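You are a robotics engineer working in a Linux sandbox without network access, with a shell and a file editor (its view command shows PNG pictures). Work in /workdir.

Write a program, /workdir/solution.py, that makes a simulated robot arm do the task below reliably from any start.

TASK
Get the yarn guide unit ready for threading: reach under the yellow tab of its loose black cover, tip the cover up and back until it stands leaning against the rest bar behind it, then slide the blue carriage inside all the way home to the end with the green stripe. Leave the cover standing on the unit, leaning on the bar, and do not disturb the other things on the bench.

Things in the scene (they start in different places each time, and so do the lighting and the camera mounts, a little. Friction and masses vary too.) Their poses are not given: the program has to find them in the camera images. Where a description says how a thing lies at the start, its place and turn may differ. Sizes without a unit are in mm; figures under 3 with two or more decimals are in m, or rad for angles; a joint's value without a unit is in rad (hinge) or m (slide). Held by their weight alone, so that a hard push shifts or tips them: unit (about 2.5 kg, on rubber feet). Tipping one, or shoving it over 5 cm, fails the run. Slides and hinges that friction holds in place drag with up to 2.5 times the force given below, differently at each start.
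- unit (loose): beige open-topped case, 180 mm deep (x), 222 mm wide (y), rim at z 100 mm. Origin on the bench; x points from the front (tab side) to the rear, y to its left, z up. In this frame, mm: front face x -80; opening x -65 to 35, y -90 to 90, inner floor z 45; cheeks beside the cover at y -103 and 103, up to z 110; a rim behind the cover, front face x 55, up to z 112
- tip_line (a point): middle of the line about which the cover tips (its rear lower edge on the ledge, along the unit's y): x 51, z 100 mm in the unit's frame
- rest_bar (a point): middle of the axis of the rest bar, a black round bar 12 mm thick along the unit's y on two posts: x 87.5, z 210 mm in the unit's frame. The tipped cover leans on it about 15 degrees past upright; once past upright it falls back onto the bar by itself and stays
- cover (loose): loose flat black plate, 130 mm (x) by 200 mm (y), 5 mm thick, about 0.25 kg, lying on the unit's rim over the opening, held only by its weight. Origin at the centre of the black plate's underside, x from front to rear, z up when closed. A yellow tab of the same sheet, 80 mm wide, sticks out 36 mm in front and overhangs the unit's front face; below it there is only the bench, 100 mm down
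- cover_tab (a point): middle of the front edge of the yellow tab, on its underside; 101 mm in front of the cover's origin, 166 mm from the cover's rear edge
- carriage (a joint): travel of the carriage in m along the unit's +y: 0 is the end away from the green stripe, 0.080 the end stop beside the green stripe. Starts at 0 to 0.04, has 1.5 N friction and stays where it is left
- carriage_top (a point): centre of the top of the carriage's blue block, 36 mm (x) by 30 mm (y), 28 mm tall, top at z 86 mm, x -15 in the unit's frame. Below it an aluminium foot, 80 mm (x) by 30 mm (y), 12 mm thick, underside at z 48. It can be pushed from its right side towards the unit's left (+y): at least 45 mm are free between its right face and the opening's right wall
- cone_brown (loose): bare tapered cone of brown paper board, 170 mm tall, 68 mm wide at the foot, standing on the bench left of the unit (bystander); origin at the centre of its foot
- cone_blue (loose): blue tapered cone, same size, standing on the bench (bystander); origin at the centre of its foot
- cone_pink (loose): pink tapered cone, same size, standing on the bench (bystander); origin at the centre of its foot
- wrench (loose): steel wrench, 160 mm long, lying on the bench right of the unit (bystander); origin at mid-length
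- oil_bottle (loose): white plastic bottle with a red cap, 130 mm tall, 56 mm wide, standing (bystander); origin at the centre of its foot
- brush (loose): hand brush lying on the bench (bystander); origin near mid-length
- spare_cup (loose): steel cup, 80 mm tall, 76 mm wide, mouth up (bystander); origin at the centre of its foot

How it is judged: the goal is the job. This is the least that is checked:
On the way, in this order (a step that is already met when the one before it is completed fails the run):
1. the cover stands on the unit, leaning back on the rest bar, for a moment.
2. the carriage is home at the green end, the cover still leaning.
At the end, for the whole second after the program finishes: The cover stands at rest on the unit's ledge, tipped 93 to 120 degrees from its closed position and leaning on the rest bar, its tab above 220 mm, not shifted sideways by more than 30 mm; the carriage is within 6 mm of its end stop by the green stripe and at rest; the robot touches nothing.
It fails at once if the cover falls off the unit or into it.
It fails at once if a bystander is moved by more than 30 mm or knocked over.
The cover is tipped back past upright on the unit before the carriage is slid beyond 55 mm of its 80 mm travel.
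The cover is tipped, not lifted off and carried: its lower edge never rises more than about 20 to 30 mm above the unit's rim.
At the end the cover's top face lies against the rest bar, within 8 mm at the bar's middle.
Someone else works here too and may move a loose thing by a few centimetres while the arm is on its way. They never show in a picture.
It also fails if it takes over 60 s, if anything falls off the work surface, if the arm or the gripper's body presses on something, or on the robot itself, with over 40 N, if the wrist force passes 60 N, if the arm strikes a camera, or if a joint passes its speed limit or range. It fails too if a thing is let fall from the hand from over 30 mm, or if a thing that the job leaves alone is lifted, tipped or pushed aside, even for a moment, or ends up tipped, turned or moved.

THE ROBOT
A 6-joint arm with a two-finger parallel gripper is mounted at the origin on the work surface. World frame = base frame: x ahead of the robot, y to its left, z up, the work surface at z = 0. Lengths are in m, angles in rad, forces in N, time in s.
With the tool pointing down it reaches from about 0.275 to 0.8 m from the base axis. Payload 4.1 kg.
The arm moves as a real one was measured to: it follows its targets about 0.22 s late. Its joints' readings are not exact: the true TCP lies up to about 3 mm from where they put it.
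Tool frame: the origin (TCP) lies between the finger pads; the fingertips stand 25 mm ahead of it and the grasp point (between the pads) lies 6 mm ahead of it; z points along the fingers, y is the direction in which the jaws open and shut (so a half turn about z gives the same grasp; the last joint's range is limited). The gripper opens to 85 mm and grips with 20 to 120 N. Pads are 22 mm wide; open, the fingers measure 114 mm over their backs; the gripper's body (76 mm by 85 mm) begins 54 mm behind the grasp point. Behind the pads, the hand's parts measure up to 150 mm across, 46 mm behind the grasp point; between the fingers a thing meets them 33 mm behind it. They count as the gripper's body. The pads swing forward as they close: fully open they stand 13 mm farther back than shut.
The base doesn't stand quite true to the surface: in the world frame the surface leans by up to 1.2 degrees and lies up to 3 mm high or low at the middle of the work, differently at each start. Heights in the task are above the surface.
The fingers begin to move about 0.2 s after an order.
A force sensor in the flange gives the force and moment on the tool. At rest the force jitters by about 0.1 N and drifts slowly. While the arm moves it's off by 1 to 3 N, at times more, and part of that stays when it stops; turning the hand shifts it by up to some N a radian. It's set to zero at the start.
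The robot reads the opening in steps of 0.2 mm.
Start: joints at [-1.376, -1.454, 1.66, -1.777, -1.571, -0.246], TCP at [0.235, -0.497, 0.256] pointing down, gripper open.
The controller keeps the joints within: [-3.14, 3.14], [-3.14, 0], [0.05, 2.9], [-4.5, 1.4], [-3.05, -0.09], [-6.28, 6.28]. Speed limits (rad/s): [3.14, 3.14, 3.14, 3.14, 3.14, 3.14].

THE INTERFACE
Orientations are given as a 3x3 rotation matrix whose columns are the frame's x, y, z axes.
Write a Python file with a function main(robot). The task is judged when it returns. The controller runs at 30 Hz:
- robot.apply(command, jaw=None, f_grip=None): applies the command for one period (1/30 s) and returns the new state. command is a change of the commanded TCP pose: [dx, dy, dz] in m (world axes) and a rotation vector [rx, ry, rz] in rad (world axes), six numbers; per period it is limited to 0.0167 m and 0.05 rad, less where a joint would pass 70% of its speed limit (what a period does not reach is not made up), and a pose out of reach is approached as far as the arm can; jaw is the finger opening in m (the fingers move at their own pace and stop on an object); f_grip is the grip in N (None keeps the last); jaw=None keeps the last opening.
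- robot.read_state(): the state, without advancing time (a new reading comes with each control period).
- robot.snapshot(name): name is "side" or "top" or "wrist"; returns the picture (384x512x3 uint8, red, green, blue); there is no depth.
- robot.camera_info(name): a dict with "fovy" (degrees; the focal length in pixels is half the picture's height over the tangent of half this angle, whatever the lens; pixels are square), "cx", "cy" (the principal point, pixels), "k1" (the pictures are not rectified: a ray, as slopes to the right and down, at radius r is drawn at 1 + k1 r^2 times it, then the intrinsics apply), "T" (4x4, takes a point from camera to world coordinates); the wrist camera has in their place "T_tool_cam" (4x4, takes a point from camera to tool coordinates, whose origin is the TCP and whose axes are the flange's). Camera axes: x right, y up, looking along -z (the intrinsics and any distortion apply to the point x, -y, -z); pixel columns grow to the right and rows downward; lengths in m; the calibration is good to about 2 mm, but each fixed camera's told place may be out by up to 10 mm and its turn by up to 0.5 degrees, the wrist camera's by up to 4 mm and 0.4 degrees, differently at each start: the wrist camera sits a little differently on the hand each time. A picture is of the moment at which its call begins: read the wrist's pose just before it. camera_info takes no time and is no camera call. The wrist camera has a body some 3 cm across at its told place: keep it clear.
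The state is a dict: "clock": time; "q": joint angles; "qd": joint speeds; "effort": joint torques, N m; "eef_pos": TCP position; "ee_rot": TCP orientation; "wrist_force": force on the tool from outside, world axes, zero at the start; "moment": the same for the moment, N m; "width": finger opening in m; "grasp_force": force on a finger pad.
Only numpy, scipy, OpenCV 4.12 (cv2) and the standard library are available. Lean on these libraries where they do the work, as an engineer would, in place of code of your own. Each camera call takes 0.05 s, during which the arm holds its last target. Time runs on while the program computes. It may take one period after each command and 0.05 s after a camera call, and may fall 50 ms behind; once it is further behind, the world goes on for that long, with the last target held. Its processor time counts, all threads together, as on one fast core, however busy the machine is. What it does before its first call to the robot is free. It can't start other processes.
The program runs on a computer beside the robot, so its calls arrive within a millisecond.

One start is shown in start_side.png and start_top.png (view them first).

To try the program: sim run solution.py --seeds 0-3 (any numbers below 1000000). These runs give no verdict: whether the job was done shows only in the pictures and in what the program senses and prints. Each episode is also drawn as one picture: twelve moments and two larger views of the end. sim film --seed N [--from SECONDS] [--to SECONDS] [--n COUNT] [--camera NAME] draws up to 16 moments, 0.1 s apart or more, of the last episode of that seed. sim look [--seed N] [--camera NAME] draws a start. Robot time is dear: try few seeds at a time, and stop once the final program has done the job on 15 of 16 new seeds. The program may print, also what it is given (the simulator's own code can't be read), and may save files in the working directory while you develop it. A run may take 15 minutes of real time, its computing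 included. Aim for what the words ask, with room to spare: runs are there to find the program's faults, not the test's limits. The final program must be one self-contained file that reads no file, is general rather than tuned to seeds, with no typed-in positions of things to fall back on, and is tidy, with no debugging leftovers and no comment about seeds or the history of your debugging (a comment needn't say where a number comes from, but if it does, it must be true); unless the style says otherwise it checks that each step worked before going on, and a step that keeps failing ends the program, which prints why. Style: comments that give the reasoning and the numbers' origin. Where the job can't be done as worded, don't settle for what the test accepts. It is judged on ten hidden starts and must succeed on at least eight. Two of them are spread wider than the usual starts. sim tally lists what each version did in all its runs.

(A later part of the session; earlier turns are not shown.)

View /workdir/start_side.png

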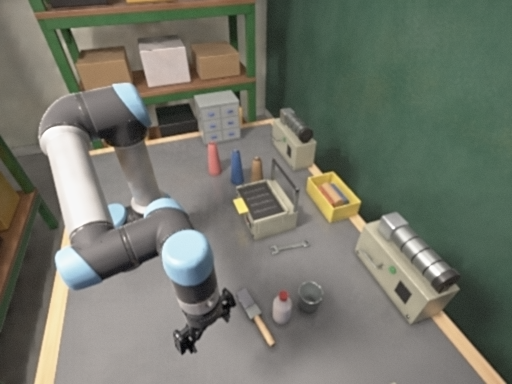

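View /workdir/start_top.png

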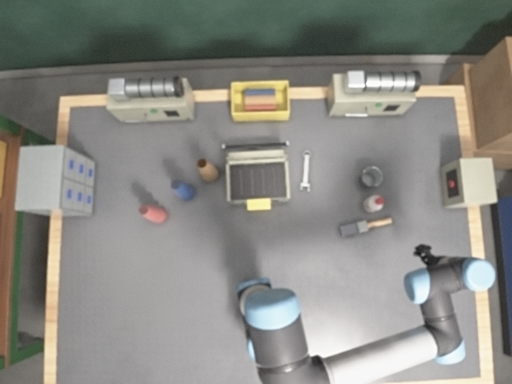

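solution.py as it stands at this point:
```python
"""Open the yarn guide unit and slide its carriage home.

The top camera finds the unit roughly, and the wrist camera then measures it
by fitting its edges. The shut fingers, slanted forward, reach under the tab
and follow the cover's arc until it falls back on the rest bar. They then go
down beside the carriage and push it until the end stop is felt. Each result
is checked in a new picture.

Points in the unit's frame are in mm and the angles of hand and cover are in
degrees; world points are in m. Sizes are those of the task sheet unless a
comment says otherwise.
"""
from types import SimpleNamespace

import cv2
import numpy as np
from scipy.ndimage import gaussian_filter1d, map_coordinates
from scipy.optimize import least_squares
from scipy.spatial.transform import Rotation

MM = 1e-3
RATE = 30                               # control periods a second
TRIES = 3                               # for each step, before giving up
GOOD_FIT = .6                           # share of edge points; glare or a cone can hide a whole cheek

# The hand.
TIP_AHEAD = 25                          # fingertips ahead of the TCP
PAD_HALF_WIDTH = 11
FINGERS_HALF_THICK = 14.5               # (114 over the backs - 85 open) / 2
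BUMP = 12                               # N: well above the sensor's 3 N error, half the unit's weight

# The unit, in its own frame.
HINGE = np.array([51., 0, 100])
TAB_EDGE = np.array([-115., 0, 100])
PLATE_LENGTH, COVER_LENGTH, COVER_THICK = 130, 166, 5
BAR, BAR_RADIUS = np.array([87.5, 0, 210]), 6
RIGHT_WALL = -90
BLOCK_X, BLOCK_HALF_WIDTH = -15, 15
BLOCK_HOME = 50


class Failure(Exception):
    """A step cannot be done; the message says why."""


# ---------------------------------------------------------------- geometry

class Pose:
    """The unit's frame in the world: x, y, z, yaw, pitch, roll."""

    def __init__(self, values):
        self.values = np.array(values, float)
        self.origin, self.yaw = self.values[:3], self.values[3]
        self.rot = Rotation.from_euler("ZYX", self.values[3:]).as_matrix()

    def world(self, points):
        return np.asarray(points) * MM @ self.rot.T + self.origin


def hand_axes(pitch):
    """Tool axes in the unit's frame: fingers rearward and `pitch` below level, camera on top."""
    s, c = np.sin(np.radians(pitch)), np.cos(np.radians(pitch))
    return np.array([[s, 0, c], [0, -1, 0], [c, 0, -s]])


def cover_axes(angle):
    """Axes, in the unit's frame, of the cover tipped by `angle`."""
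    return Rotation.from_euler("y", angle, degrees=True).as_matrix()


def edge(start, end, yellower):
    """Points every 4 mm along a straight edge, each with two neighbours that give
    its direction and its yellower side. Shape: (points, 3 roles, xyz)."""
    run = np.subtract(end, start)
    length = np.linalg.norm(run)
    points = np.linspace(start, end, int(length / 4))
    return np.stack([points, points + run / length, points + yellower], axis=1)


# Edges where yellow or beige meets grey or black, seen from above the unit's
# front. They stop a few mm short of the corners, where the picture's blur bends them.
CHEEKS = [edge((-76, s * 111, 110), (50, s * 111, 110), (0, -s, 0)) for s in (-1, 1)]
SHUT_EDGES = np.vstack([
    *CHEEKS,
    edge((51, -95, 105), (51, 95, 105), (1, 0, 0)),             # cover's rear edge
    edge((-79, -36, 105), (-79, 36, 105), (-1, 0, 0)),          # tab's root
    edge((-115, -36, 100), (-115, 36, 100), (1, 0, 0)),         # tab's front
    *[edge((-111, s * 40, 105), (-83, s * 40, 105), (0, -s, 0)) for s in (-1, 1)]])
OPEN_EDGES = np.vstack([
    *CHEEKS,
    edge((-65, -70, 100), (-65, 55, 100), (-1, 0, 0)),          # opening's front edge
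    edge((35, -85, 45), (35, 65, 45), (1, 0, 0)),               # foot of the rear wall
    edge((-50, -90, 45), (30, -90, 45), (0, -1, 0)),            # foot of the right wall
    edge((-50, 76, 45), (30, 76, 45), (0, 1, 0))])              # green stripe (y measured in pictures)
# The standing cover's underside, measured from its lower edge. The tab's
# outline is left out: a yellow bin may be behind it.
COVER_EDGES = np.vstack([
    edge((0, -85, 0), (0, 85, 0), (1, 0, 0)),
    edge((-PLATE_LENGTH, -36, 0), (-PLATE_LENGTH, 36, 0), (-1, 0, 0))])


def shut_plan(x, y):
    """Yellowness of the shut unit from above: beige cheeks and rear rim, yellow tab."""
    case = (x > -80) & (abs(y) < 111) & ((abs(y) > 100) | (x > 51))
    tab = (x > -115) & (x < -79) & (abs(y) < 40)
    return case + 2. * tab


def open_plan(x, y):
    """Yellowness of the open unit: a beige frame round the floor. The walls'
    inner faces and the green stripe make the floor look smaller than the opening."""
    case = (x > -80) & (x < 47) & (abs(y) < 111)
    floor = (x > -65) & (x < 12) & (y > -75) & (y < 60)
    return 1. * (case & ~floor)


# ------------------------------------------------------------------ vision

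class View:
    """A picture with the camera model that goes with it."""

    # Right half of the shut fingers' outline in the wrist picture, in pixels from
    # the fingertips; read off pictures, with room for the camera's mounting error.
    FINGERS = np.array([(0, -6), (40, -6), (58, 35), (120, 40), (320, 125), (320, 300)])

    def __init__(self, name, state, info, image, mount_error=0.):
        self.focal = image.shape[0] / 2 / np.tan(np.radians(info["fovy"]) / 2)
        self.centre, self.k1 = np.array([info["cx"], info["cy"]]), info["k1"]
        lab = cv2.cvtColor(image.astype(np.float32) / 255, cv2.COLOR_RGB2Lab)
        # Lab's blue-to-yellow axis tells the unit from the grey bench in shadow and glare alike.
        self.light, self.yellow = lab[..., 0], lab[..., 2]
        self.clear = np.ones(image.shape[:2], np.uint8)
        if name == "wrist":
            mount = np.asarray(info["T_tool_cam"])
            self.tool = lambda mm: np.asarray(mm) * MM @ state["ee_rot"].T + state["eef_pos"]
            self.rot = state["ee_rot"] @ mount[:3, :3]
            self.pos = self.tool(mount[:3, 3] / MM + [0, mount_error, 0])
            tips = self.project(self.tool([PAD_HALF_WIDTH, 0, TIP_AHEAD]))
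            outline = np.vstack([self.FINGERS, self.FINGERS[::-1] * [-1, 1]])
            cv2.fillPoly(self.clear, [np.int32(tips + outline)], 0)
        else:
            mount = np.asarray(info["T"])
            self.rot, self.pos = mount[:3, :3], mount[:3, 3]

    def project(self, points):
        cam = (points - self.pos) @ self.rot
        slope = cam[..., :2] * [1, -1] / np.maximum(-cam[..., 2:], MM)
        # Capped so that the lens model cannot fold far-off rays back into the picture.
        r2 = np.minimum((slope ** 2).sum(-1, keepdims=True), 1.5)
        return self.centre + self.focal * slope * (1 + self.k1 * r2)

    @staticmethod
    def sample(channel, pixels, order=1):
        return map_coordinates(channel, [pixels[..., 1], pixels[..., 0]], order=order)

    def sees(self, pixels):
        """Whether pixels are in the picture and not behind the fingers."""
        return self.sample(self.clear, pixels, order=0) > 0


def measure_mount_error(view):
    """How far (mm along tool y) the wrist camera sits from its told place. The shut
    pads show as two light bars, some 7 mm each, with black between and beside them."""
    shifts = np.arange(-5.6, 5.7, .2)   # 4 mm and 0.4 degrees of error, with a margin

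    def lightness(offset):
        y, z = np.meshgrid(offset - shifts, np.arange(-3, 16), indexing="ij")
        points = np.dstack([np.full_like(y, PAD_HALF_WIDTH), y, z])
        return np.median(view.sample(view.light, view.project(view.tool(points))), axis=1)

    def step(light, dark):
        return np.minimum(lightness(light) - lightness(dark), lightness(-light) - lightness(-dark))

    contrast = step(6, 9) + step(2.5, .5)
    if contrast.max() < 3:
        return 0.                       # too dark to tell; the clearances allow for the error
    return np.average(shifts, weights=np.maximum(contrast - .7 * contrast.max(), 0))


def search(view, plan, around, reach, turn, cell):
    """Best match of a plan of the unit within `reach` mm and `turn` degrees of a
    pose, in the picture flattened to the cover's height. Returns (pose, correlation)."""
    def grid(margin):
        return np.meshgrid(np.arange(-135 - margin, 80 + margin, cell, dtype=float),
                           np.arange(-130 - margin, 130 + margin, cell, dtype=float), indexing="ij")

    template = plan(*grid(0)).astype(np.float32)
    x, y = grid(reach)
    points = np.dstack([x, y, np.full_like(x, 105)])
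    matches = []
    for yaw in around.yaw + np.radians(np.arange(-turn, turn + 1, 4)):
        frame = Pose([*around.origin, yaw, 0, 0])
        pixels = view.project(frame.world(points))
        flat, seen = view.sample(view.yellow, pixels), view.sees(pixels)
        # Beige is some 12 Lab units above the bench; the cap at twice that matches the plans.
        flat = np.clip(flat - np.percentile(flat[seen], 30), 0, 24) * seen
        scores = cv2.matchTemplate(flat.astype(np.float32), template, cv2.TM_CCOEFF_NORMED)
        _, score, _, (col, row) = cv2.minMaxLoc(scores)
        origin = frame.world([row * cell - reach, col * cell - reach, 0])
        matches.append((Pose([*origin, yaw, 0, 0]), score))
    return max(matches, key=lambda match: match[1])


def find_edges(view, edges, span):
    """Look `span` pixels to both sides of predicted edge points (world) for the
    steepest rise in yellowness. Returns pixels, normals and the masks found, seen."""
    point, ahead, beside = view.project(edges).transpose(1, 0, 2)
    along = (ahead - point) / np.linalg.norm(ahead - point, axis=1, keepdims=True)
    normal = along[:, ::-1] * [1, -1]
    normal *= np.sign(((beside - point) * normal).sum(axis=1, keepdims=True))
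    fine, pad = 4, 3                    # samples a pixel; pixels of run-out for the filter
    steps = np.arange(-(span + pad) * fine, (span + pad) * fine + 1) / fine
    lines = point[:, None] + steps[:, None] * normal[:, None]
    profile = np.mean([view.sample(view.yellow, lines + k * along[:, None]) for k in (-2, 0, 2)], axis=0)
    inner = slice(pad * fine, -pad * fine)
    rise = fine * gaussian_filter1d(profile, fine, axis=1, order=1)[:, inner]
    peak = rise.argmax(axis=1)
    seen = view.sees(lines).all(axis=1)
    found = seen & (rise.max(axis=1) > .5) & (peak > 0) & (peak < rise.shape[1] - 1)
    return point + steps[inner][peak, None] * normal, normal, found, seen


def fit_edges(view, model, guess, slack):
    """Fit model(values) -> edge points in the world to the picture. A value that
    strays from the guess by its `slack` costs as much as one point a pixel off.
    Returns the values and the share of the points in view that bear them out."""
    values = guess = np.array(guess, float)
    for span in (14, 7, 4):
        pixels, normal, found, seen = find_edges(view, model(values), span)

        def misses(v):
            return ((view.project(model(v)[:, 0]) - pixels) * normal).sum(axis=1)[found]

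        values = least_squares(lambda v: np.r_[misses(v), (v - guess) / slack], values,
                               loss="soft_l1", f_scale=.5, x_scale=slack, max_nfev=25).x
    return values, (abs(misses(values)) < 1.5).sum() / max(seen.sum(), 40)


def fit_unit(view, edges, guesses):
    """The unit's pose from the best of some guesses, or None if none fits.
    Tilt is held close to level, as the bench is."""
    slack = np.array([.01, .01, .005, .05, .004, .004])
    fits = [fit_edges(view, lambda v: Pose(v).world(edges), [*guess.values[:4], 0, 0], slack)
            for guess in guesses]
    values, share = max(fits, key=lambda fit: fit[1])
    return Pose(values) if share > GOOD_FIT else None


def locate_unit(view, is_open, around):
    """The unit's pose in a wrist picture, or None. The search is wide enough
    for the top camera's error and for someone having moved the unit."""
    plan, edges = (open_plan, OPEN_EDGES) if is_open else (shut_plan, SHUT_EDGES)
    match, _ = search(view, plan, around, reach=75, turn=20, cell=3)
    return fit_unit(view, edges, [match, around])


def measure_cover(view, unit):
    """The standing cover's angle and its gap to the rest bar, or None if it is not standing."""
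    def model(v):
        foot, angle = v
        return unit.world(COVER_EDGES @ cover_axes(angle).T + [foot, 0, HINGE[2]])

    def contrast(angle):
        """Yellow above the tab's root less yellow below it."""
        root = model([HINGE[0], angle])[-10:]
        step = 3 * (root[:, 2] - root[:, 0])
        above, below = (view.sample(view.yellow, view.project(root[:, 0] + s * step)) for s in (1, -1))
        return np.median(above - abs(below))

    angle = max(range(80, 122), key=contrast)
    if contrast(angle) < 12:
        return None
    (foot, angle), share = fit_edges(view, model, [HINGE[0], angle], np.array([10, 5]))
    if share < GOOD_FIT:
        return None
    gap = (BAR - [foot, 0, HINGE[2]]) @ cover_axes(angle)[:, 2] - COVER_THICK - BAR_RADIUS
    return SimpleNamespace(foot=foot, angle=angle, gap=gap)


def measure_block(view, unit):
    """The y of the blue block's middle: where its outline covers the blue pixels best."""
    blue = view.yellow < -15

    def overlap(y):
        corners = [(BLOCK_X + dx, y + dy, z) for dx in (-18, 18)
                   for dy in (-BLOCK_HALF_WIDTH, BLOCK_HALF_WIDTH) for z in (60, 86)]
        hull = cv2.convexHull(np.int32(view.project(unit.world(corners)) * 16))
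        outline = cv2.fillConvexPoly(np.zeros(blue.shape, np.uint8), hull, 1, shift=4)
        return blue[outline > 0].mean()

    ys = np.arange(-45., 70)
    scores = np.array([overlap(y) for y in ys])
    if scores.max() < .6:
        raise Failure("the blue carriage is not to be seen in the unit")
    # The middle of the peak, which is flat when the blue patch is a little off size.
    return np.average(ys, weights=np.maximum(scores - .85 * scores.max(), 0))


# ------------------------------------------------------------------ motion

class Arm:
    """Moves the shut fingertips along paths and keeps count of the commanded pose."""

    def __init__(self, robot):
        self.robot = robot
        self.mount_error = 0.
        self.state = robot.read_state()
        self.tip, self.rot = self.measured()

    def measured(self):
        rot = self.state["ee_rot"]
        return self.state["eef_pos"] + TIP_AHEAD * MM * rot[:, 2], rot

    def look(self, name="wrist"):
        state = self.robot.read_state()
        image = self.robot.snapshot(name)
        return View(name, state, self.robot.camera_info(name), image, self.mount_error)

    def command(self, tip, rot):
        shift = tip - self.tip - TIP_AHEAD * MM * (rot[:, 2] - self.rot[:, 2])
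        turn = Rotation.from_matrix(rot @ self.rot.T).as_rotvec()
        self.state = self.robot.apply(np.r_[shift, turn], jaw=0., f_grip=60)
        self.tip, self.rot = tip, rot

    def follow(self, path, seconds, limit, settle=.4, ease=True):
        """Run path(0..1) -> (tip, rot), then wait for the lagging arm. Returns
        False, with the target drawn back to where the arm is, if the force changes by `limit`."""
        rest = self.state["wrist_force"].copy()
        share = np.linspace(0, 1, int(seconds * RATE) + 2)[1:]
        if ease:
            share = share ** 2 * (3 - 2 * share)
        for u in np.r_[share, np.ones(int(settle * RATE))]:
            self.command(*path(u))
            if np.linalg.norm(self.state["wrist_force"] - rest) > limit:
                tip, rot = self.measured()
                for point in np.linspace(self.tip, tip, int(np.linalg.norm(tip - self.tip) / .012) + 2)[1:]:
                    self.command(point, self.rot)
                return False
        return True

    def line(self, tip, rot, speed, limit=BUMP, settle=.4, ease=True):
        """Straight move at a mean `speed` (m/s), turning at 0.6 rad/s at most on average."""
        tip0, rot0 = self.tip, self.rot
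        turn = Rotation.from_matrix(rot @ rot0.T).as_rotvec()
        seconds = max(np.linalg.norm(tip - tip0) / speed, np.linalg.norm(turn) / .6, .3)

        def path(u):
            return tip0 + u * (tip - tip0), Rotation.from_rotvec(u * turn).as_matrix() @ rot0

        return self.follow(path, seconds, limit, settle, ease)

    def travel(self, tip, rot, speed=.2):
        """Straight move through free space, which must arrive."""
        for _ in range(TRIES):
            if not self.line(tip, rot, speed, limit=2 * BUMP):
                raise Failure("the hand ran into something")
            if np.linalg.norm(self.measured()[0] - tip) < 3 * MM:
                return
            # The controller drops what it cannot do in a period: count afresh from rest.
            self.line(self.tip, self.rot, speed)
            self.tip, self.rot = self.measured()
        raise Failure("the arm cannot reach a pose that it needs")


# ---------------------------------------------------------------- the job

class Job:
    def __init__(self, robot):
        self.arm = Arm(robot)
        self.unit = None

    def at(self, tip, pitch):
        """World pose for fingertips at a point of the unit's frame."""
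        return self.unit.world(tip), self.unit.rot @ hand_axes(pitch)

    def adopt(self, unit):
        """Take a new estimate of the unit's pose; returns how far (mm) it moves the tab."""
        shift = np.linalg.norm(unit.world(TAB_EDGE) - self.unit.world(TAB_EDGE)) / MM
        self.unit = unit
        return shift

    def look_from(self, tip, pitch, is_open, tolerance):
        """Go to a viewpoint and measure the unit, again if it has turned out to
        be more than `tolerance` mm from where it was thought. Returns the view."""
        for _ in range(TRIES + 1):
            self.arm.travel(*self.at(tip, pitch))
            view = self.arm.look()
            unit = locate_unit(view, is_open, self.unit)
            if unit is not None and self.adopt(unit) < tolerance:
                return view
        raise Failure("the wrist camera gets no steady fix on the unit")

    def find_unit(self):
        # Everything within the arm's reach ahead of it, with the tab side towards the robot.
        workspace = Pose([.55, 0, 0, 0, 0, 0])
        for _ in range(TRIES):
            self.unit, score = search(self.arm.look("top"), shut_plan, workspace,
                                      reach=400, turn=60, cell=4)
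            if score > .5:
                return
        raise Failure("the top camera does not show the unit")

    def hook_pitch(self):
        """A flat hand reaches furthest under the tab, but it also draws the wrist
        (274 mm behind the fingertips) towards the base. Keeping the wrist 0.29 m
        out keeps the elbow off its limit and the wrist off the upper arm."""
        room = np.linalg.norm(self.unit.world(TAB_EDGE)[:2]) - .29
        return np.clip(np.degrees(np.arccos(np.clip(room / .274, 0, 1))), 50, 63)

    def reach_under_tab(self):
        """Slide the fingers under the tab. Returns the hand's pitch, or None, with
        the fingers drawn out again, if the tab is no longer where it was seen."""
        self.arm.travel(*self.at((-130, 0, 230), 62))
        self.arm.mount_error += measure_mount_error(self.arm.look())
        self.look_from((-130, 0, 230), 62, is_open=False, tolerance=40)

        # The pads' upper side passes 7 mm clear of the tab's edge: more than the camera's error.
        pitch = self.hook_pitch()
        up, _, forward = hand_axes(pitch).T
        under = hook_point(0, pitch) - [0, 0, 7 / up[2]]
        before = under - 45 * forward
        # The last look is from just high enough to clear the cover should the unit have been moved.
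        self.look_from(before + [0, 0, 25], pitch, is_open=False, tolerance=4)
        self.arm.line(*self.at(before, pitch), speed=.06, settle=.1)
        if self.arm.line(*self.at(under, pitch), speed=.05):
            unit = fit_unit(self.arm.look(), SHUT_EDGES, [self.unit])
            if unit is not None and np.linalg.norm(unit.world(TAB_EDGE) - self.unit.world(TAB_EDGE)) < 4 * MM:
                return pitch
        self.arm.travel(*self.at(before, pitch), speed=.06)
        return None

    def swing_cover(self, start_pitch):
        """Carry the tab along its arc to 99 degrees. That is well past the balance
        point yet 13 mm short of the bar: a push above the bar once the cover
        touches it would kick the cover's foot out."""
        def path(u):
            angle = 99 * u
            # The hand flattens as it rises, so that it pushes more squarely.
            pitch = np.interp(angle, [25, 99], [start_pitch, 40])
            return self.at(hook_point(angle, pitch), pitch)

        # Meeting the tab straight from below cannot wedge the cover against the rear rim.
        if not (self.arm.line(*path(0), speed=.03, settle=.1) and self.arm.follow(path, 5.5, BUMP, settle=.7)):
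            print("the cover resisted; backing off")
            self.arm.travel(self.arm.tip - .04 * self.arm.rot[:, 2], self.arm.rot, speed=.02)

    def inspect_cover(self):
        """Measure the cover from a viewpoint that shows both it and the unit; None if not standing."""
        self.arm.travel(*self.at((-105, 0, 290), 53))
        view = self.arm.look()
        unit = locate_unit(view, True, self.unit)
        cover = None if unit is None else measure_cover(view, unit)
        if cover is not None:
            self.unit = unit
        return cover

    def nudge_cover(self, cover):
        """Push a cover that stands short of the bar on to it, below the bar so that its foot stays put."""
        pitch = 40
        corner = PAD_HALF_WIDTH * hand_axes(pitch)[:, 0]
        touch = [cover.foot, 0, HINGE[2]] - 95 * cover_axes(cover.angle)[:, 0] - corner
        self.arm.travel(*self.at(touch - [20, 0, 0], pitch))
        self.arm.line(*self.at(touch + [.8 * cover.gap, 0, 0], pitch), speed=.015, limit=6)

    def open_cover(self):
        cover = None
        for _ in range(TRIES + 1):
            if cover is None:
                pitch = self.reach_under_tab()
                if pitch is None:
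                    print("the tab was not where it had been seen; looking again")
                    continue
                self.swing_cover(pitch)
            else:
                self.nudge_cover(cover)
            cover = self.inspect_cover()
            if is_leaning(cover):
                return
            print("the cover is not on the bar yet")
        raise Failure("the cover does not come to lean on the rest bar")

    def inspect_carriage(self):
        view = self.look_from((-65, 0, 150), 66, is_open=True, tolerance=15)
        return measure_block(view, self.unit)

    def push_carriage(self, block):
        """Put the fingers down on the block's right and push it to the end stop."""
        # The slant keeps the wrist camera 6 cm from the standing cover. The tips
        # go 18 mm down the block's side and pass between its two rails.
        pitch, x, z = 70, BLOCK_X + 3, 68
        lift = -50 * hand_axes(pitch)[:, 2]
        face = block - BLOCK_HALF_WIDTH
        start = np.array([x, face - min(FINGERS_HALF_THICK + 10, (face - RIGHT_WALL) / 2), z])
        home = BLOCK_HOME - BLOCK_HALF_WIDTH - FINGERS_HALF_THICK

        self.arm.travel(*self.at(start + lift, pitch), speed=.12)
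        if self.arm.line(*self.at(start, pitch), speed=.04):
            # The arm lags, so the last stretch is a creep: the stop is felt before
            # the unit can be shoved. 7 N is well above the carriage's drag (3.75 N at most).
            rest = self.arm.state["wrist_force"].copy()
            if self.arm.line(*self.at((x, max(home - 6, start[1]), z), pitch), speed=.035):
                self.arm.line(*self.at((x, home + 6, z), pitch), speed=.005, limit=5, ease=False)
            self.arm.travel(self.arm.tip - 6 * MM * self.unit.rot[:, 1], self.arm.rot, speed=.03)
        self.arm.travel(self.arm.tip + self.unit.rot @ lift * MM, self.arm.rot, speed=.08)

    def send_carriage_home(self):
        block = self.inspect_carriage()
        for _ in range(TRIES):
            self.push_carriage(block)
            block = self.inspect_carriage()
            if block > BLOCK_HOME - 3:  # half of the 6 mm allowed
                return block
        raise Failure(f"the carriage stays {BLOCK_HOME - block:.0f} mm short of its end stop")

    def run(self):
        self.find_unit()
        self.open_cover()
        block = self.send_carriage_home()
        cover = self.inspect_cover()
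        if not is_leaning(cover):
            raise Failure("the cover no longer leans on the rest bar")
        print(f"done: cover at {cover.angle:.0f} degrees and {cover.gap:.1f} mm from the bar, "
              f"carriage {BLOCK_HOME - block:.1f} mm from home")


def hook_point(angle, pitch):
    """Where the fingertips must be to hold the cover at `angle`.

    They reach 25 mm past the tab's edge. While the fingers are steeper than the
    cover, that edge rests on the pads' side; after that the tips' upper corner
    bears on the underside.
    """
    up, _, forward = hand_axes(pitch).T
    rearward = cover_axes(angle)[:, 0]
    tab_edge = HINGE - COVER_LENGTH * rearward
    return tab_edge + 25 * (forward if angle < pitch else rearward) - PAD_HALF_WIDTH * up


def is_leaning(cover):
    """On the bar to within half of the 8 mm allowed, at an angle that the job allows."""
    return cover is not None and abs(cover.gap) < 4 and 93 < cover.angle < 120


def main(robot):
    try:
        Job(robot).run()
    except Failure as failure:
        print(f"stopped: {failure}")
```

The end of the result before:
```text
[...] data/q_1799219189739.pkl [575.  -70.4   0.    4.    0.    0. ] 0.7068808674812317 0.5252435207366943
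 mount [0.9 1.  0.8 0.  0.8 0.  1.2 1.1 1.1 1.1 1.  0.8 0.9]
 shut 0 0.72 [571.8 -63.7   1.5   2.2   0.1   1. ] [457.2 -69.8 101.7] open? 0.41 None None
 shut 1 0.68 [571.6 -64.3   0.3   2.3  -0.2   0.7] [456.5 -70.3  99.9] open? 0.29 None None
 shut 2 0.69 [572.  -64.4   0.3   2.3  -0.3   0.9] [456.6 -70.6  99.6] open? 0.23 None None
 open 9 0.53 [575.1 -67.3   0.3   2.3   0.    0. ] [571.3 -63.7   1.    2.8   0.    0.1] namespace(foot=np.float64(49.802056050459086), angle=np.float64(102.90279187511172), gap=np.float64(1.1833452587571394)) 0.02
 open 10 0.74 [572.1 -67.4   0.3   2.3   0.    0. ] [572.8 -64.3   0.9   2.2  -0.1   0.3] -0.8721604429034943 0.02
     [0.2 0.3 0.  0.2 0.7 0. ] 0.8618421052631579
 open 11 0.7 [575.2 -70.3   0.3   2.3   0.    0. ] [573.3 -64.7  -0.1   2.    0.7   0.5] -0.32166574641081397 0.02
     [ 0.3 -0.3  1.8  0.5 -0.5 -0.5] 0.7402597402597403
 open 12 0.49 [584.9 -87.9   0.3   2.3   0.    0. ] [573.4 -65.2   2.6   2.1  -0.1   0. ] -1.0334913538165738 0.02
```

```bash
cd /workdir; cat > shim.py <<'E'

# ---- development wrapper
import pickle, time
_main = main
class _Rec:
    def __init__(s, r): s.r=r; s.pics=[]; s.states=[]
    def read_state(s): return s.r.read_state()
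    def camera_info(s,n): return s.r.camera_info(n)
    def snapshot(s,n):
        st=s.r.read_state(); im=s.r.snapshot(n); s.pics.append((n,st,s.r.camera_info(n),im)); return im
    def apply(s,*a,**k):
        st=s.r.apply(*a,**k); s.states.append(st); return st
def _fmt(x):
    if isinstance(x,Pose): return str((x.values*[1e3,1e3,1e3,57.3,57.3,57.3]).round(1))
    if isinstance(x,SimpleNamespace): return str({k:round(float(v),1) for k,v in vars(x).items()})
    return str(x if x is None else round(float(x),1))
def main(robot):
    np.set_printoptions(suppress=True,linewidth=150)
    rec=_Rec(robot); g=globals(); shares=[]; units=[]
    def wrap(n):
        f=g[n]
        def w(*a,**k):
            shares.clear(); r=f(*a,**k)
            if isinstance(r,Pose): units.append(r)
            print(f"{robot.read_state()['clock']:5.1f} {n} {_fmt(r)} {shares}"); return r
        g[n]=w
    fe=g['fit_edges']
    def fe2(*a):
        r=fe(*a); shares.append(round(float(r[1]),2)); return r
    g['fit_edges']=fe2
    se=g['search']
    def se2(*a,**k):
        r=se(*a,**k)
        if k['reach']>100: print('top',_fmt(r[0]),round(r[1],2))
        return r
    g['search']=se2
    for n in('fit_unit','measure_cover','measure_block','measure_mount_error'): wrap(n)
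    fo=Arm.follow
    def fo2(s,*a,**k):
        r=fo(s,*a,**k)
        if not r: print(f"{s.state['clock']:5.1f} force stop at", ((s.measured()[0]-units[-1].origin)@units[-1].rot*1e3).round(1))
        return r
    Arm.follow=fo2
    try: _main(rec)
    finally:
        print('max elbow',max(s['q'][2] for s in rec.states).round(2))
        pickle.dump((rec.pics,rec.states,[u.values for u in units]),open(f'data/r_{int(time.time()*1000)}.pkl','wb'))
E
cat solution.py shim.py > dev.py; sim run dev.py --seeds 0
```

```text
seed 0: ran (29.15 s, 1.4 s of it while the program computed)
  peaks (forces smoothed over 0.04 s; joint_speed as a share of its limit): {'wrist_N': 8.81, 'joint_speed': 0.53}
  printed:
    top [602.7 -77.5   0.  -16.    0.    0. ] 0.72
      3.8 measure_mount_error 0.0 []
      4.7 fit_unit [587.8 -77.5   1.9 -17.3   1.    0.4] [0.95, 0.93]
      5.8 fit_unit [587.8 -77.6   1.2 -17.2   0.8   0.8] [0.87, 0.87]
      7.8 fit_unit [589.1 -77.    2.8 -16.8   0.1   1.2] [0.97]
     15.9 fit_unit [587.5 -76.    2.4 -16.8   1.2   0.8] [0.98, 0.98]
     15.9 measure_cover {'foot': 50.1, 'angle': 102.1, 'gap': 2.5} [0.9]
     17.2 fit_unit [588.6 -77.5   2.1 -17.1   0.9   0.9] [0.88, 0.88]
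     17.2 measure_block -8.2 []
     23.8 force stop at [-12.1  21.5  67.7]
     26.5 fit_unit [588.7 -77.1   2.2 -16.8   0.9   1.4] [0.83, 0.83]
     26.5 measure_block 50.2 []
     27.8 fit_unit [587.6 -76.4   2.4 -17.1   1.3   0.7] [0.93, 0.91]
     27.8 measure_cover {'foot': 49.7, 'angle': 102.0, 'gap': 3.0} [0.9]
    done: cover at 102 degrees and 3.0 mm from the bar, carriage -0.2 mm from home
    max elbow 2.65
seed 0 drawn, picture: /workdir/pics/film_7_0.png
1 run
```

View /workdir/pics/film_7_0.png

```bash
cd /workdir; cat > t4.py <<'E'
from solution import *
import pickle,glob,sys
np.set_printoptions(precision=1,suppress=True,linewidth=150)
P,S,U=pickle.load(open(sorted(glob.glob('data/r_*'))[-1],'rb'));u=Pose(U[4])
for s in S:
    if 19.5<s['clock']<24.6 and (round(s['clock']*30)%3==0 or 23.4<s['clock']<24.2):
        print(round(s['clock'],2),(s['eef_pos']+.025*s['ee_rot'][:,2]-u.origin)@u.rot*1e3,s['wrist_force']@u.rot)
W=[p for p in P if p[0]=='wrist']
v=View(*W[-1]);u=Pose(U[-1]);im=cv2.resize(W[-1][3],None,fx=2,fy=2,interpolation=cv2.INTER_CUBIC)
for p in v.project(u.world([(87.5,y,210) for y in range(-120,121,10)])): cv2.circle(im,tuple(np.int32((p*2+.5).round())),1,(255,0,0),-1)
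cv2.imwrite('m.png',np.vstack([im,np.hstack([W[0][3],W[-2][3]])])[...,::-1])
E
python3 t4.py
```

View /workdir/m.png

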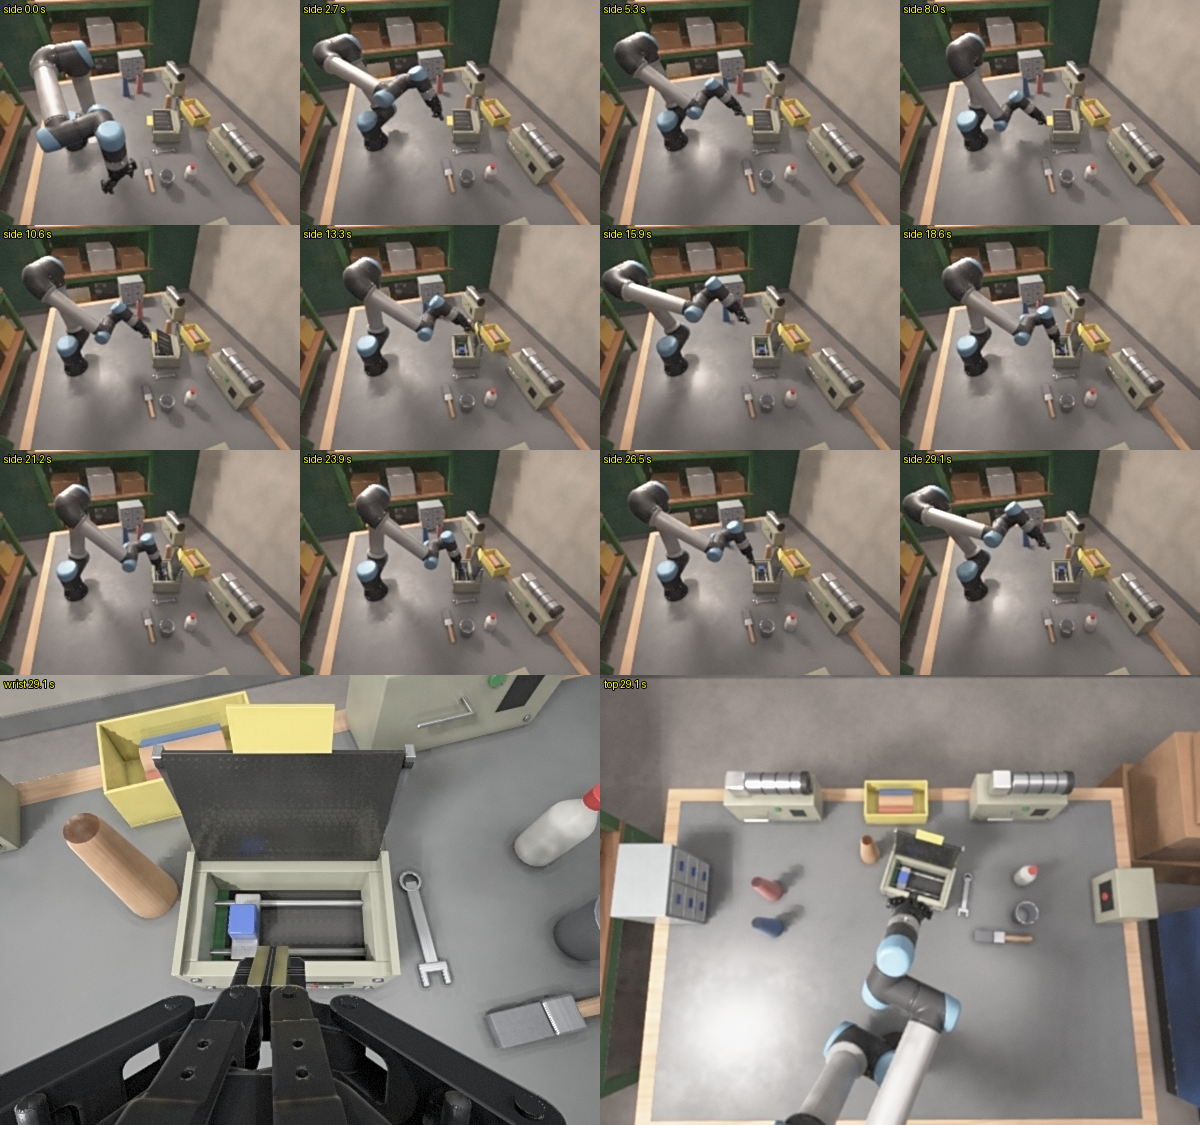

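```text
19.59 [-12.5 -47.7  69.4] [-3.5 -1.7 -1.3]
19.69 [-12.2 -47.7  68.6] [-3.4 -2.  -1. ]
19.79 [-12.1 -47.7  68.2] [-3.8 -1.8 -0.9]
19.89 [-12.  -47.7  68.1] [-3.6 -1.9 -0.8]
19.99 [-12.  -47.6  68. ] [-3.3 -1.9 -0.9]
20.09 [-12.  -47.3  68. ] [-3.4 -2.1 -1. ]
20.19 [-12.  -46.2  68. ] [-3.3 -2.2 -0.8]
20.29 [-12.  -44.3  68. ] [-3.4 -2.5 -1.3]
20.39 [-12.  -41.7  68. ] [-3.3 -2.5 -1. ]
20.49 [-12.  -38.3  68. ] [-3.9 -2.7 -1.7]
20.59 [-12.  -34.6  68. ] [-3.  -5.2 -1.7]
20.69 [-12.  -30.3  68. ] [-3.4 -5.1 -1.6]
20.79 [-12.  -25.5  68. ] [-4.2 -5.8 -1.6]
20.89 [-12.  -20.5  67.9] [-3.9 -5.9 -1.9]
20.99 [-12.  -15.5  67.9] [-4.4 -5.8 -1.7]
21.09 [-12.  -10.4  67.9] [-3.6 -5.2 -2. ]
21.19 [-12.1  -5.5  67.9] [-3.9 -5.2 -1.5]
21.29 [-12.1  -1.   67.8] [-4.5 -4.4 -2.6]
21.39 [-12.1   3.2  67.8] [-4.6 -5.  -2.4]
21.49 [-12.1   6.8  67.8] [-4.9 -5.1 -2.9]
21.59 [-12.1   9.8  67.8] [-4.2 -5.1 -3. ]
21.69 [-12.1  12.   67.8] [-4.6 -4.9 -2.6]
21.79 [-12.1  13.2  67.8] [-4.2 -4.4 -2.8]
21.89 [-12.1  13.8  67.8] [-4.3 -5.  -3.1]
21.99 [-12.1  14.   67.8] [-4.  -5.  -2.6]
22.09 [-12.1  14.1  67.8] [-4.3 -4.9 -2.6]
22.19 [-12.1  14.2  67.8] [-4.2 -4.7 -2.8]
22.29 [-12.1  14.5  67.8] [-4.3 -5.1 -3. ]
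22.39 [-12.1  14.9  67.8] [-4.3 -5.  -2.9]
22.49 [-12.1  15.4  67.8] [-4.3 -4.9 -2.9]
22.59 [-12.1  15.9  67.8] [-4.2 -5.  -2.4]
22.69 [-12.1  16.3  67.8] [-4.3 -5.1 -2.8]
22.79 [-12.1  16.9  67.8] [-4.1 -4.9 -3.2]
22.89 [-12.1  17.3  67.8] [-4.1 -4.5 -2.7]
22.99 [-12.1  17.8  67.8] [-4.5 -4.8 -3. ]
23.09 [-12.1  18.3  67.8] [-4.1 -5.2 -2.9]
23.19 [-12.1  18.8  67.8] [-4.4 -5.3 -2.8]
23.29 [-12.2  19.3  67.8] [-4.3 -4.8 -2.8]
23.39 [-12.2  19.8  67.7] [-4.5 -5.  -3.2]
23.43 [-12.2  20.   67.8] [-4.  -5.  -2.9]
23.46 [-12.2  20.2  67.8] [-4.3 -5.1 -2.6]
23.49 [-12.1  20.3  67.8] [-4.2 -4.5 -2.9]
23.52 [-12.2  20.5  67.8] [-4.4 -4.8 -2.9]
23.56 [-12.1  20.7  67.8] [-4.  -5.  -2.8]
23.59 [-12.2  20.8  67.8] [-3.8 -5.  -2.7]
23.62 [-12.2  21.   67.7] [-4.  -5.3 -3.2]
23.66 [-12.2  21.2  67.7] [-4.4 -5.3 -3.2]
23.69 [-12.1  21.3  67.8] [-4.7 -7.2 -2.8]
23.73 [-12.1  21.4  67.8] [-4.8 -8.  -2.6]
23.76 [-12.2  21.4  67.8] [-4.8 -8.9 -2.5]
23.79 [-12.1  21.5  67.8] [ -5.4 -10.   -2.3]
23.82 [-12.1  21.5  67.7] [ -5.2 -10.8  -1.9]
23.86 [-12.1  21.5  67.8] [ -5.7 -11.8  -2.2]
23.89 [-12.1  21.5  67.7] [ -5.5 -10.8  -2.1]
23.93 [-12.1  21.4  67.7] [-5.1 -9.7 -2. ]
23.96 [-12.1  21.3  67.7] [-4.5 -7.2 -1.9]
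23.99 [-12.1  21.2  67.7] [-4.5 -5.4 -2.1]
24.02 [-12.1  21.   67.7] [-4.  -2.5 -2.1]
24.06 [-12.1  20.7  67.8] [-3.5 -2.2 -2. ]
24.09 [-12.1  20.3  67.8] [-3.5 -2.1 -1.7]
24.12 [-12.1  19.7  67.8] [-3.1 -2.  -1.8]
24.16 [-12.1  19.   67.8] [-3.5 -2.  -1. ]
24.19 [-12.1  18.4  67.8] [-3.5 -2.1 -1.4]
24.29 [-12.1  16.8  67.8] [-3.1 -2.2 -1.6]
24.39 [-12.1  16.   67.8] [-3.4 -2.  -1.3]
24.49 [-12.1  15.7  67.8] [-3.3 -2.  -1.3]
24.59 [-12.1  15.6  67.8] [-3.4 -1.8 -0.7]
```

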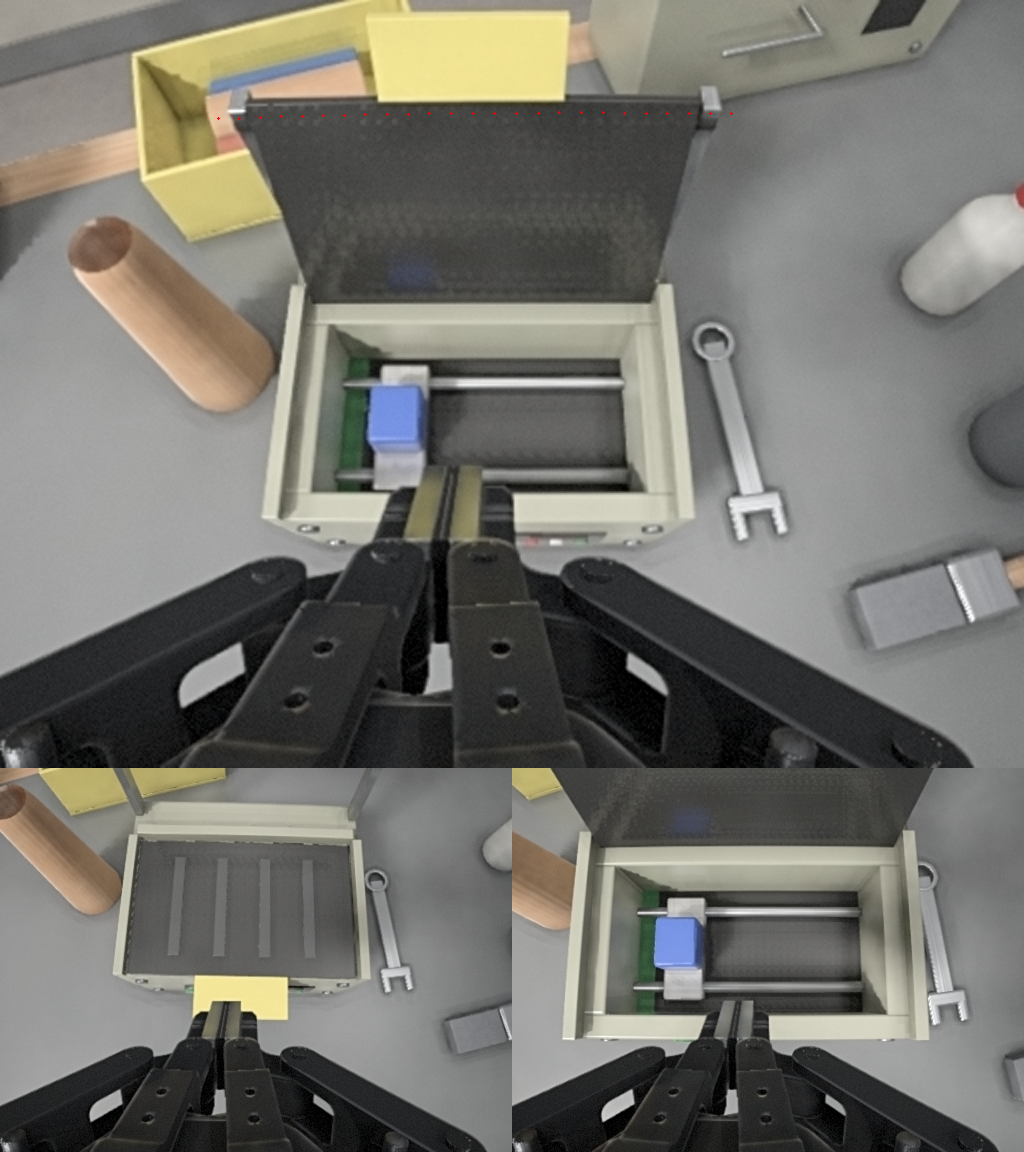

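```bash
cd /workdir; python3 - <<'E'
s=open('solution.py').read()
def rep(a,b):
    global s
    assert s.count(a)==1,a
    s=s.replace(a,b)
rep('''black between and beside them."""''','''black between and beside them.
    Returns the error and the pattern's contrast, which is poor in some lights."""''')
rep('''    if contrast.max() < 3:
        return 0.                       # too dark to tell; the clearances allow for the error
    return np.average(shifts, weights=np.maximum(contrast - .7 * contrast.max(), 0))
''','''    return peak_middle(shifts, contrast, .7), contrast.max()
''')
rep('''    # The middle of the peak, which is flat when the blue patch is a little off size.
    return np.average(ys, weights=np.maximum(scores - .85 * scores.max(), 0))
''','''    return peak_middle(ys, scores, .85)
''')
rep('''def measure_mount_error(view):''','''def peak_middle(places, scores, level):
    """Centre of the scores above `level` of their range: steadier than the top of a flat peak."""
    floor = scores.min() + level * np.ptp(scores)
    return np.average(places, weights=np.maximum(scores - floor, 0) + 1e-9)


def measure_mount_error(view):''')
open('solution.py','w').write(s)
E
cat > t5.py <<'E'
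from solution import *
import pickle,glob,sys
np.set_printoptions(precision=1,suppress=True,linewidth=200)
for f in sorted(glob.glob('data/*.pkl')):
    L=pickle.load(open(f,'rb'))
    if 'r_' in f:
        S=L[1];L=L[0];qd=np.array([s['qd'] for s in S]);k=np.unravel_index(abs(qd).argmax(),qd.shape);print('qd',qd[k],k[1],S[k[0]]['clock'])
    print(f);print(np.array([measure_mount_error(View(*l)) for l in L if l[0]=='wrist']).T)
E
python3 t5.py
cat solution.py shim.py > dev.py; cat >> dev.py <<'E'
def _run(self):
    self.find_unit(); self.open_cover()
    c=self.inspect_cover(); c.gap+=3; self.nudge_cover(c); self.inspect_cover()
Job.run=_run
E
sed -i 's/self.arm.mount_error += measure_mount_error(self.arm.look())/pass/; s/,.measure_mount_error.)/)/' dev.py; sim run dev.py --seeds 0
```

```text
data/p_1799218942413.pkl
[[-0.3  3.2  0.3]
 [15.3 -2.8  1.3]]
data/p_1799218943427.pkl
[[-0.7  2.5 -0.7]
 [28.6 -9.1 14.8]]
data/q_1799219146198.pkl
[[ 3.   3.2  2.2  0.2  2.5  1.8  3.3  3.4  3.4  3.   1.5  3.3  3.3]
 [33.3 61.4 27.6  0.4  0.6  0.3 46.5 78.5 79.5 39.8 29.3 57.3 57. ]]
data/q_1799219189739.pkl
[[ 1.   1.   0.9  2.4  0.7 -0.1  1.2  1.1  1.1  1.2  1.   0.9  0.9]
 [25.3 47.6 18.9 -0.3  8.   2.5 35.1 38.8 39.9 26.8 13.8 18.4 22.4]]
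qd -1.673436206545393 3 5.175
data/r_1799219544427.pkl
[[  2.1   1.9  -0.6  -0.6  -1.4  -0.7  -0.7  -0.1]
 [-11.4 -12.   26.2  14.4   9.9  55.3  57.7  10.1]]
seed 0: ran (22.45 s, 0.97 s of it while the program computed)
  peaks (forces smoothed over 0.04 s; joint_speed as a share of its limit): {'wrist_N': 10.63, 'joint_speed': 0.54}
  printed:
    top [602.7 -77.5   0.  -16.    0.    0. ] 0.72
      4.2 fit_unit [587.9 -77.4   2.  -17.3   1.    0.5] [0.94, 0.95]
      5.4 fit_unit [587.8 -77.7   1.1 -17.3   0.9   0.8] [0.86, 0.86]
      7.4 fit_unit [589.  -77.    2.7 -16.8   0.1   1.2] [0.97]
     15.6 fit_unit [587.7 -76.2   2.5 -16.9   1.    0.7] [0.94, 0.94]
     15.6 measure_cover {'foot': 50.0, 'angle': 102.2, 'gap': 2.4} [0.9]
     16.5 fit_unit [587.5 -75.9   2.6 -16.9   1.4   0.8] [0.96, 0.96]
     16.5 measure_cover {'foot': 49.8, 'angle': 101.9, 'gap': 3.3} [0.92]
     19.6 force stop at [ 66.1   0.  184.4]
     21.1 fit_unit [588.5 -76.3   2.8 -16.8   0.7   0.8] [0.97, 0.97]
     21.1 measure_cover {'foot': 49.4, 'angle': 102.6, 'gap': 2.2} [0.97]
    max elbow 2.65
seed 0 drawn, picture: /workdir/pics/film_8_0.png
1 run
```

```bash
cd /workdir; python3 - <<'E'
s=open('solution.py').read()
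def rep(a,b):
    global s
    assert s.count(a)==1,a
    s=s.replace(a,b)
rep('''        self.mount_error = 0.
        self.state =''','''        self.mount_error, self.mount_contrast = 0., 10.     # a fainter sight of the pads is not trusted
        self.state =''')
rep('''    def look(self, name="wrist"):
        state = self.robot.read_state()
        image = self.robot.snapshot(name)
        return View(name, state, self.robot.camera_info(name), image, self.mount_error)
''','''    def look(self, name="wrist", calibrate=False):
        """Take a picture. With `calibrate`, it corrects the wrist camera's
        sideways error if it shows the pads more clearly than any before."""
        shot = name, self.robot.read_state(), self.robot.camera_info(name), self.robot.snapshot(name)
        if calibrate:
            error, contrast = measure_mount_error(View(*shot))
            if contrast > self.mount_contrast:
                self.mount_error, self.mount_contrast = error, contrast
        return View(*shot, self.mount_error)
''')
rep('''            view = self.arm.look()
            unit = locate_unit(view, is_open''','''            view = self.arm.look(calibrate=True)
            unit = locate_unit(view, is_open''')
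rep('''        self.arm.travel(*self.at((-130, 0, 230), 62))
        self.arm.mount_error += measure_mount_error(self.arm.look())
        self.look_from((-130, 0, 230), 62, is_open=False, tolerance=40)
''','''        self.look_from(*FIRST_VIEW, is_open=False, tolerance=40)
''')
rep('''        self.find_unit()
        self.open''','''        self.find_unit()
        self.arm.travel(*self.at(*FIRST_VIEW), speed=.2)
        self.open''')
rep("def travel(self, tip, rot, speed=.2)","def travel(self, tip, rot, speed=.11)")
rep("self.arm.travel(*self.at(start + lift, pitch), speed=.12)","self.arm.travel(*self.at(start + lift, pitch))")
rep("self.at((-105, 0, 290), 53)","self.at(*COVER_VIEW)")
rep("self.look_from((-65, 0, 150), 66,","self.look_from(*CARRIAGE_VIEW,")
rep('''BLOCK_HOME = 50
''','''BLOCK_HOME = 50                         # y of the block's middle at the end stop, measured by pushing it there

# Viewpoints, as (fingertips in the unit's frame, hand's pitch), at which the
# wrist camera sees past the fingers.
FIRST_VIEW = (-130, 0, 230), 62         # the whole shut unit; the hand is above all the bystanders
COVER_VIEW = (-105, 0, 290), 53         # the unit and the standing cover
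CARRIAGE_VIEW = (-65, 0, 150), 66       # the inside, from close by
''')
rep('''    """On the bar to within half of the 8 mm allowed, at an angle that the job allows."""
    return cover is not None and abs(cover.gap) < 4''','''    """On the bar, at an angle that the job allows. A cover known by touch to be on
    the bar measures up to 3 mm from it; one left at 99 degrees would stand 12 mm off."""
    return cover is not None and abs(cover.gap) < 6''')
rep('''            # the unit can be shoved. 7 N is well above the carriage's drag (3.75 N at most).
            rest = self.arm.state["wrist_force"].copy()
''','''            # the unit can be shoved. 5 N is more than the carriage's drag (3.75 N at most).
''')
open('solution.py','w').write(s)
E
sed -i "s/,'measure_mount_error')/)/" shim.py
cat > t6.py <<'E'
import solution as S, kin, numpy as np
from solution import *
from multiprocessing import Pool
np.set_printoptions(precision=2,suppress=True,linewidth=200)
def fk(q): return kin.frames(q)[-1]@kin.X
def seg(a,b): return np.linspace(a,b,14)
def clearance(q):
    F=kin.frames(q);n=F[0][:3,2];sh=F[0][:3,3];el=F[1][:3,3];w1=F[2][:3,3];w2=F[3][:3,3];w3=F[4][:3,3]
    A=[(seg(sh-[0,0,.16],sh+[0,0,.02]),.065),(seg(sh+.038*n,sh+.158*n),.06),(seg(sh+.138*n,el+.138*n),.05)]
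    B=[(seg(w1-.02*n,w1+.127*n),.04),(seg(w2-.1*(w3-w2),w3+.1*(w3-w2)),.04),(seg(w3-.02*F[5][:3,2],w3+.15*F[5][:3,2]),.045)]
    return min(np.linalg.norm(a[:,None]-b,axis=2).min()-ra-rb for a,ra in A for b,rb in B)
class Fake:
    def __init__(s): s.q=kin.q0.copy();s.T=fk(s.q);s.Q=[s.q.copy()];s.t=0
    def read_state(s): return dict(eef_pos=s.T[:3,3].copy(),ee_rot=s.T[:3,:3].copy(),wrist_force=np.zeros(3))
    def apply(s,c,**k):
        assert np.linalg.norm(c[:3])<.0167 and np.linalg.norm(c[3:])<.05
        s.T[:3,3]+=c[:3];s.T[:3,:3]=Rotation.from_rotvec(c[3:]).as_matrix()@s.T[:3,:3]
        for _ in range(2):
            F=kin.frames(s.q);T=F[-1]@kin.X;G=[np.eye(4)]+F[:-1]
            J=np.array([np.r_[np.cross(g[:3,2],T[:3,3]-g[:3,3]),g[:3,2]] for g in G]).T
            s.q=s.q+np.linalg.solve(J,np.r_[s.T[:3,3]-T[:3,3],Rotation.from_matrix(s.T[:3,:3]@T[:3,:3].T).as_rotvec()])
        s.Q.append(s.q.copy());return s.read_state()
def run(a):
    U=Pose([a[0],a[1],0,np.radians(a[2]),0,0]);r=Fake();b=iter([-30,50])
    S.Arm.look=lambda *a,**k:None;S.search=lambda *a,**k:(U,1);S.locate_unit=S.fit_unit=lambda *a:U;S.print=lambda *a:0
    S.measure_cover=lambda *a:SimpleNamespace(gap=0,angle=105,foot=47);S.measure_block=lambda *a:next(b)
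    j=Job(r)
    try: j.run()
    except Exception as e: return f'{a} FAIL {e!r}'
    Q=np.array(r.Q);v=abs(np.diff(Q,axis=0))*30;c=[clearance(q) for q in Q[::5]]
    return f'{a} pitch {j.hook_pitch():.0f} elbow {Q[:,2].max():.2f} q4 {Q[:,3].min():.2f} q5 {Q[:,4].max():.2f} vmax {v.max():.2f} at {v.max(1).argmax()/30:.1f} clear {min(c)*1e3:.0f} at {np.argmin(c)/6:.1f} T {len(Q)/30:.1f}'
with Pool(4) as p: print('\n'.join(p.map(run,[(x,y,w) for x in(.48,.52,.56,.68) for y in(-.25,0,.25) for w in(-35,0,35)])))
E
python3 t6.py
```

```text
(0.48, -0.25, -35) pitch 60 elbow 2.67 q4 -3.15 q5 -1.42 vmax 0.70 at 13.8 clear 79 at 5.0 T 29.6
(0.48, -0.25, 0) pitch 56 elbow 2.57 q4 -2.82 q5 -0.89 vmax 0.83 at 14.1 clear 112 at 6.3 T 29.9
(0.48, -0.25, 35) pitch 50 elbow 2.14 q4 -2.30 q5 -0.70 vmax 0.84 at 1.5 clear 230 at 7.2 T 30.7
(0.48, 0, -35) pitch 63 elbow 2.61 q4 -3.09 q5 -1.50 vmax 1.08 at 2.0 clear 101 at 7.0 T 30.9
(0.48, 0, 0) pitch 63 elbow 2.79 q4 -3.09 q5 -1.18 vmax 0.95 at 14.7 clear 31 at 6.7 T 30.5
(0.48, 0, 35) pitch 63 elbow 2.57 q4 -2.56 q5 -0.78 vmax 0.92 at 15.0 clear 111 at 7.0 T 30.9
(0.48, 0.25, -35) pitch 50 elbow 2.32 q4 -2.70 q5 -1.52 vmax 1.32 at 2.3 clear 188 at 2.3 T 31.9
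(0.48, 0.25, 0) pitch 56 elbow 2.58 q4 -3.22 q5 -1.40 vmax 1.28 at 2.4 clear 110 at 7.2 T 31.6
(0.48, 0.25, 35) pitch 60 elbow 2.66 q4 -3.07 q5 -1.14 vmax 0.86 at 2.4 clear 80 at 6.8 T 31.3
(0.52, -0.25, -35) pitch 51 elbow 2.69 q4 -3.50 q5 -1.46 vmax 1.16 at 3.6 clear 71 at 4.8 T 29.6
(0.52, -0.25, 0) pitch 50 elbow 2.57 q4 -2.92 q5 -0.90 vmax 0.75 at 14.0 clear 114 at 5.3 T 29.8
(0.52, -0.25, 35) pitch 50 elbow 2.09 q4 -2.31 q5 -0.70 vmax 0.79 at 1.5 clear 240 at 7.2 T 30.7
(0.52, 0, -35) pitch 59 elbow 2.54 q4 -3.09 q5 -1.51 vmax 1.00 at 1.9 clear 123 at 7.0 T 30.8
(0.52, 0, 0) pitch 63 elbow 2.69 q4 -3.12 q5 -1.24 vmax 0.81 at 14.8 clear 70 at 6.3 T 30.5
(0.52, 0, 35) pitch 59 elbow 2.52 q4 -2.64 q5 -0.80 vmax 0.83 at 15.0 clear 129 at 7.0 T 30.9
(0.52, 0.25, -35) pitch 50 elbow 2.29 q4 -2.71 q5 -1.52 vmax 1.20 at 2.3 clear 196 at 2.3 T 31.9
(0.52, 0.25, 0) pitch 50 elbow 2.57 q4 -3.43 q5 -1.42 vmax 1.14 at 2.4 clear 114 at 6.8 T 31.6
(0.52, 0.25, 35) pitch 51 elbow 2.70 q4 -3.29 q5 -1.07 vmax 0.94 at 5.2 clear 68 at 6.5 T 31.3
(0.56, -0.25, -35) pitch 50 elbow 2.60 q4 -3.49 q5 -1.48 vmax 1.17 at 3.7 clear 106 at 5.0 T 29.7
(0.56, -0.25, 0) pitch 50 elbow 2.50 q4 -3.01 q5 -0.93 vmax 0.78 at 3.7 clear 134 at 5.2 T 29.8
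(0.56, -0.25, 35) pitch 50 elbow 2.03 q4 -2.32 q5 -0.70 vmax 0.74 at 1.5 clear 251 at 7.0 T 30.7
(0.56, 0, -35) pitch 50 elbow 2.50 q4 -3.30 q5 -1.51 vmax 1.03 at 4.7 clear 136 at 6.2 T 30.8
(0.56, 0, 0) pitch 56 elbow 2.69 q4 -3.24 q5 -1.29 vmax 0.84 at 4.4 clear 69 at 5.7 T 30.5
(0.56, 0, 35) pitch 50 elbow 2.49 q4 -2.69 q5 -0.82 vmax 0.76 at 14.8 clear 137 at 7.3 T 30.7
(0.56, 0.25, -35) pitch 50 elbow 2.26 q4 -2.72 q5 -1.53 vmax 1.11 at 2.3 clear 204 at 2.3 T 32.0
(0.56, 0.25, 0) pitch 50 elbow 2.50 q4 -3.40 q5 -1.43 vmax 1.11 at 5.5 clear 138 at 6.8 T 31.6
(0.56, 0.25, 35) pitch 50 elbow 2.61 q4 -3.29 q5 -1.08 vmax 0.99 at 5.3 clear 102 at 6.7 T 31.3
(0.68, -0.25, -35) pitch 50 elbow 2.28 q4 -3.33 q5 -1.51 vmax 1.04 at 4.0 clear 202 at 5.3 T 30.1
(0.68, -0.25, 0) pitch 50 elbow 2.26 q4 -3.09 q5 -1.04 vmax 0.88 at 3.7 clear 206 at 5.2 T 29.8
(0.68, -0.25, 35) pitch 50 elbow 1.80 q4 -2.30 q5 -0.73 vmax 0.63 at 1.5 clear 283 at 7.0 T 30.7
(0.68, 0, -35) pitch 50 elbow 2.21 q4 -3.18 q5 -1.53 vmax 0.93 at 5.0 clear 218 at 6.3 T 31.0
(0.68, 0, 0) pitch 50 elbow 2.45 q4 -3.38 q5 -1.33 vmax 1.08 at 4.6 clear 153 at 6.0 T 30.7
(0.68, 0, 35) pitch 50 elbow 2.22 q4 -2.79 q5 -0.87 vmax 0.66 at 4.6 clear 214 at 6.0 T 30.7
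(0.68, 0.25, -35) pitch 50 elbow 2.16 q4 -2.72 q5 -1.54 vmax 0.91 at 2.2 clear 227 at 2.2 T 32.2
(0.68, 0.25, 0) pitch 50 elbow 2.24 q4 -3.30 q5 -1.46 vmax 1.01 at 5.7 clear 211 at 7.2 T 31.8
(0.68, 0.25, 35) pitch 50 elbow 2.29 q4 -3.18 q5 -1.11 vmax 0.94 at 5.4 clear 197 at 6.8 T 31.5
```

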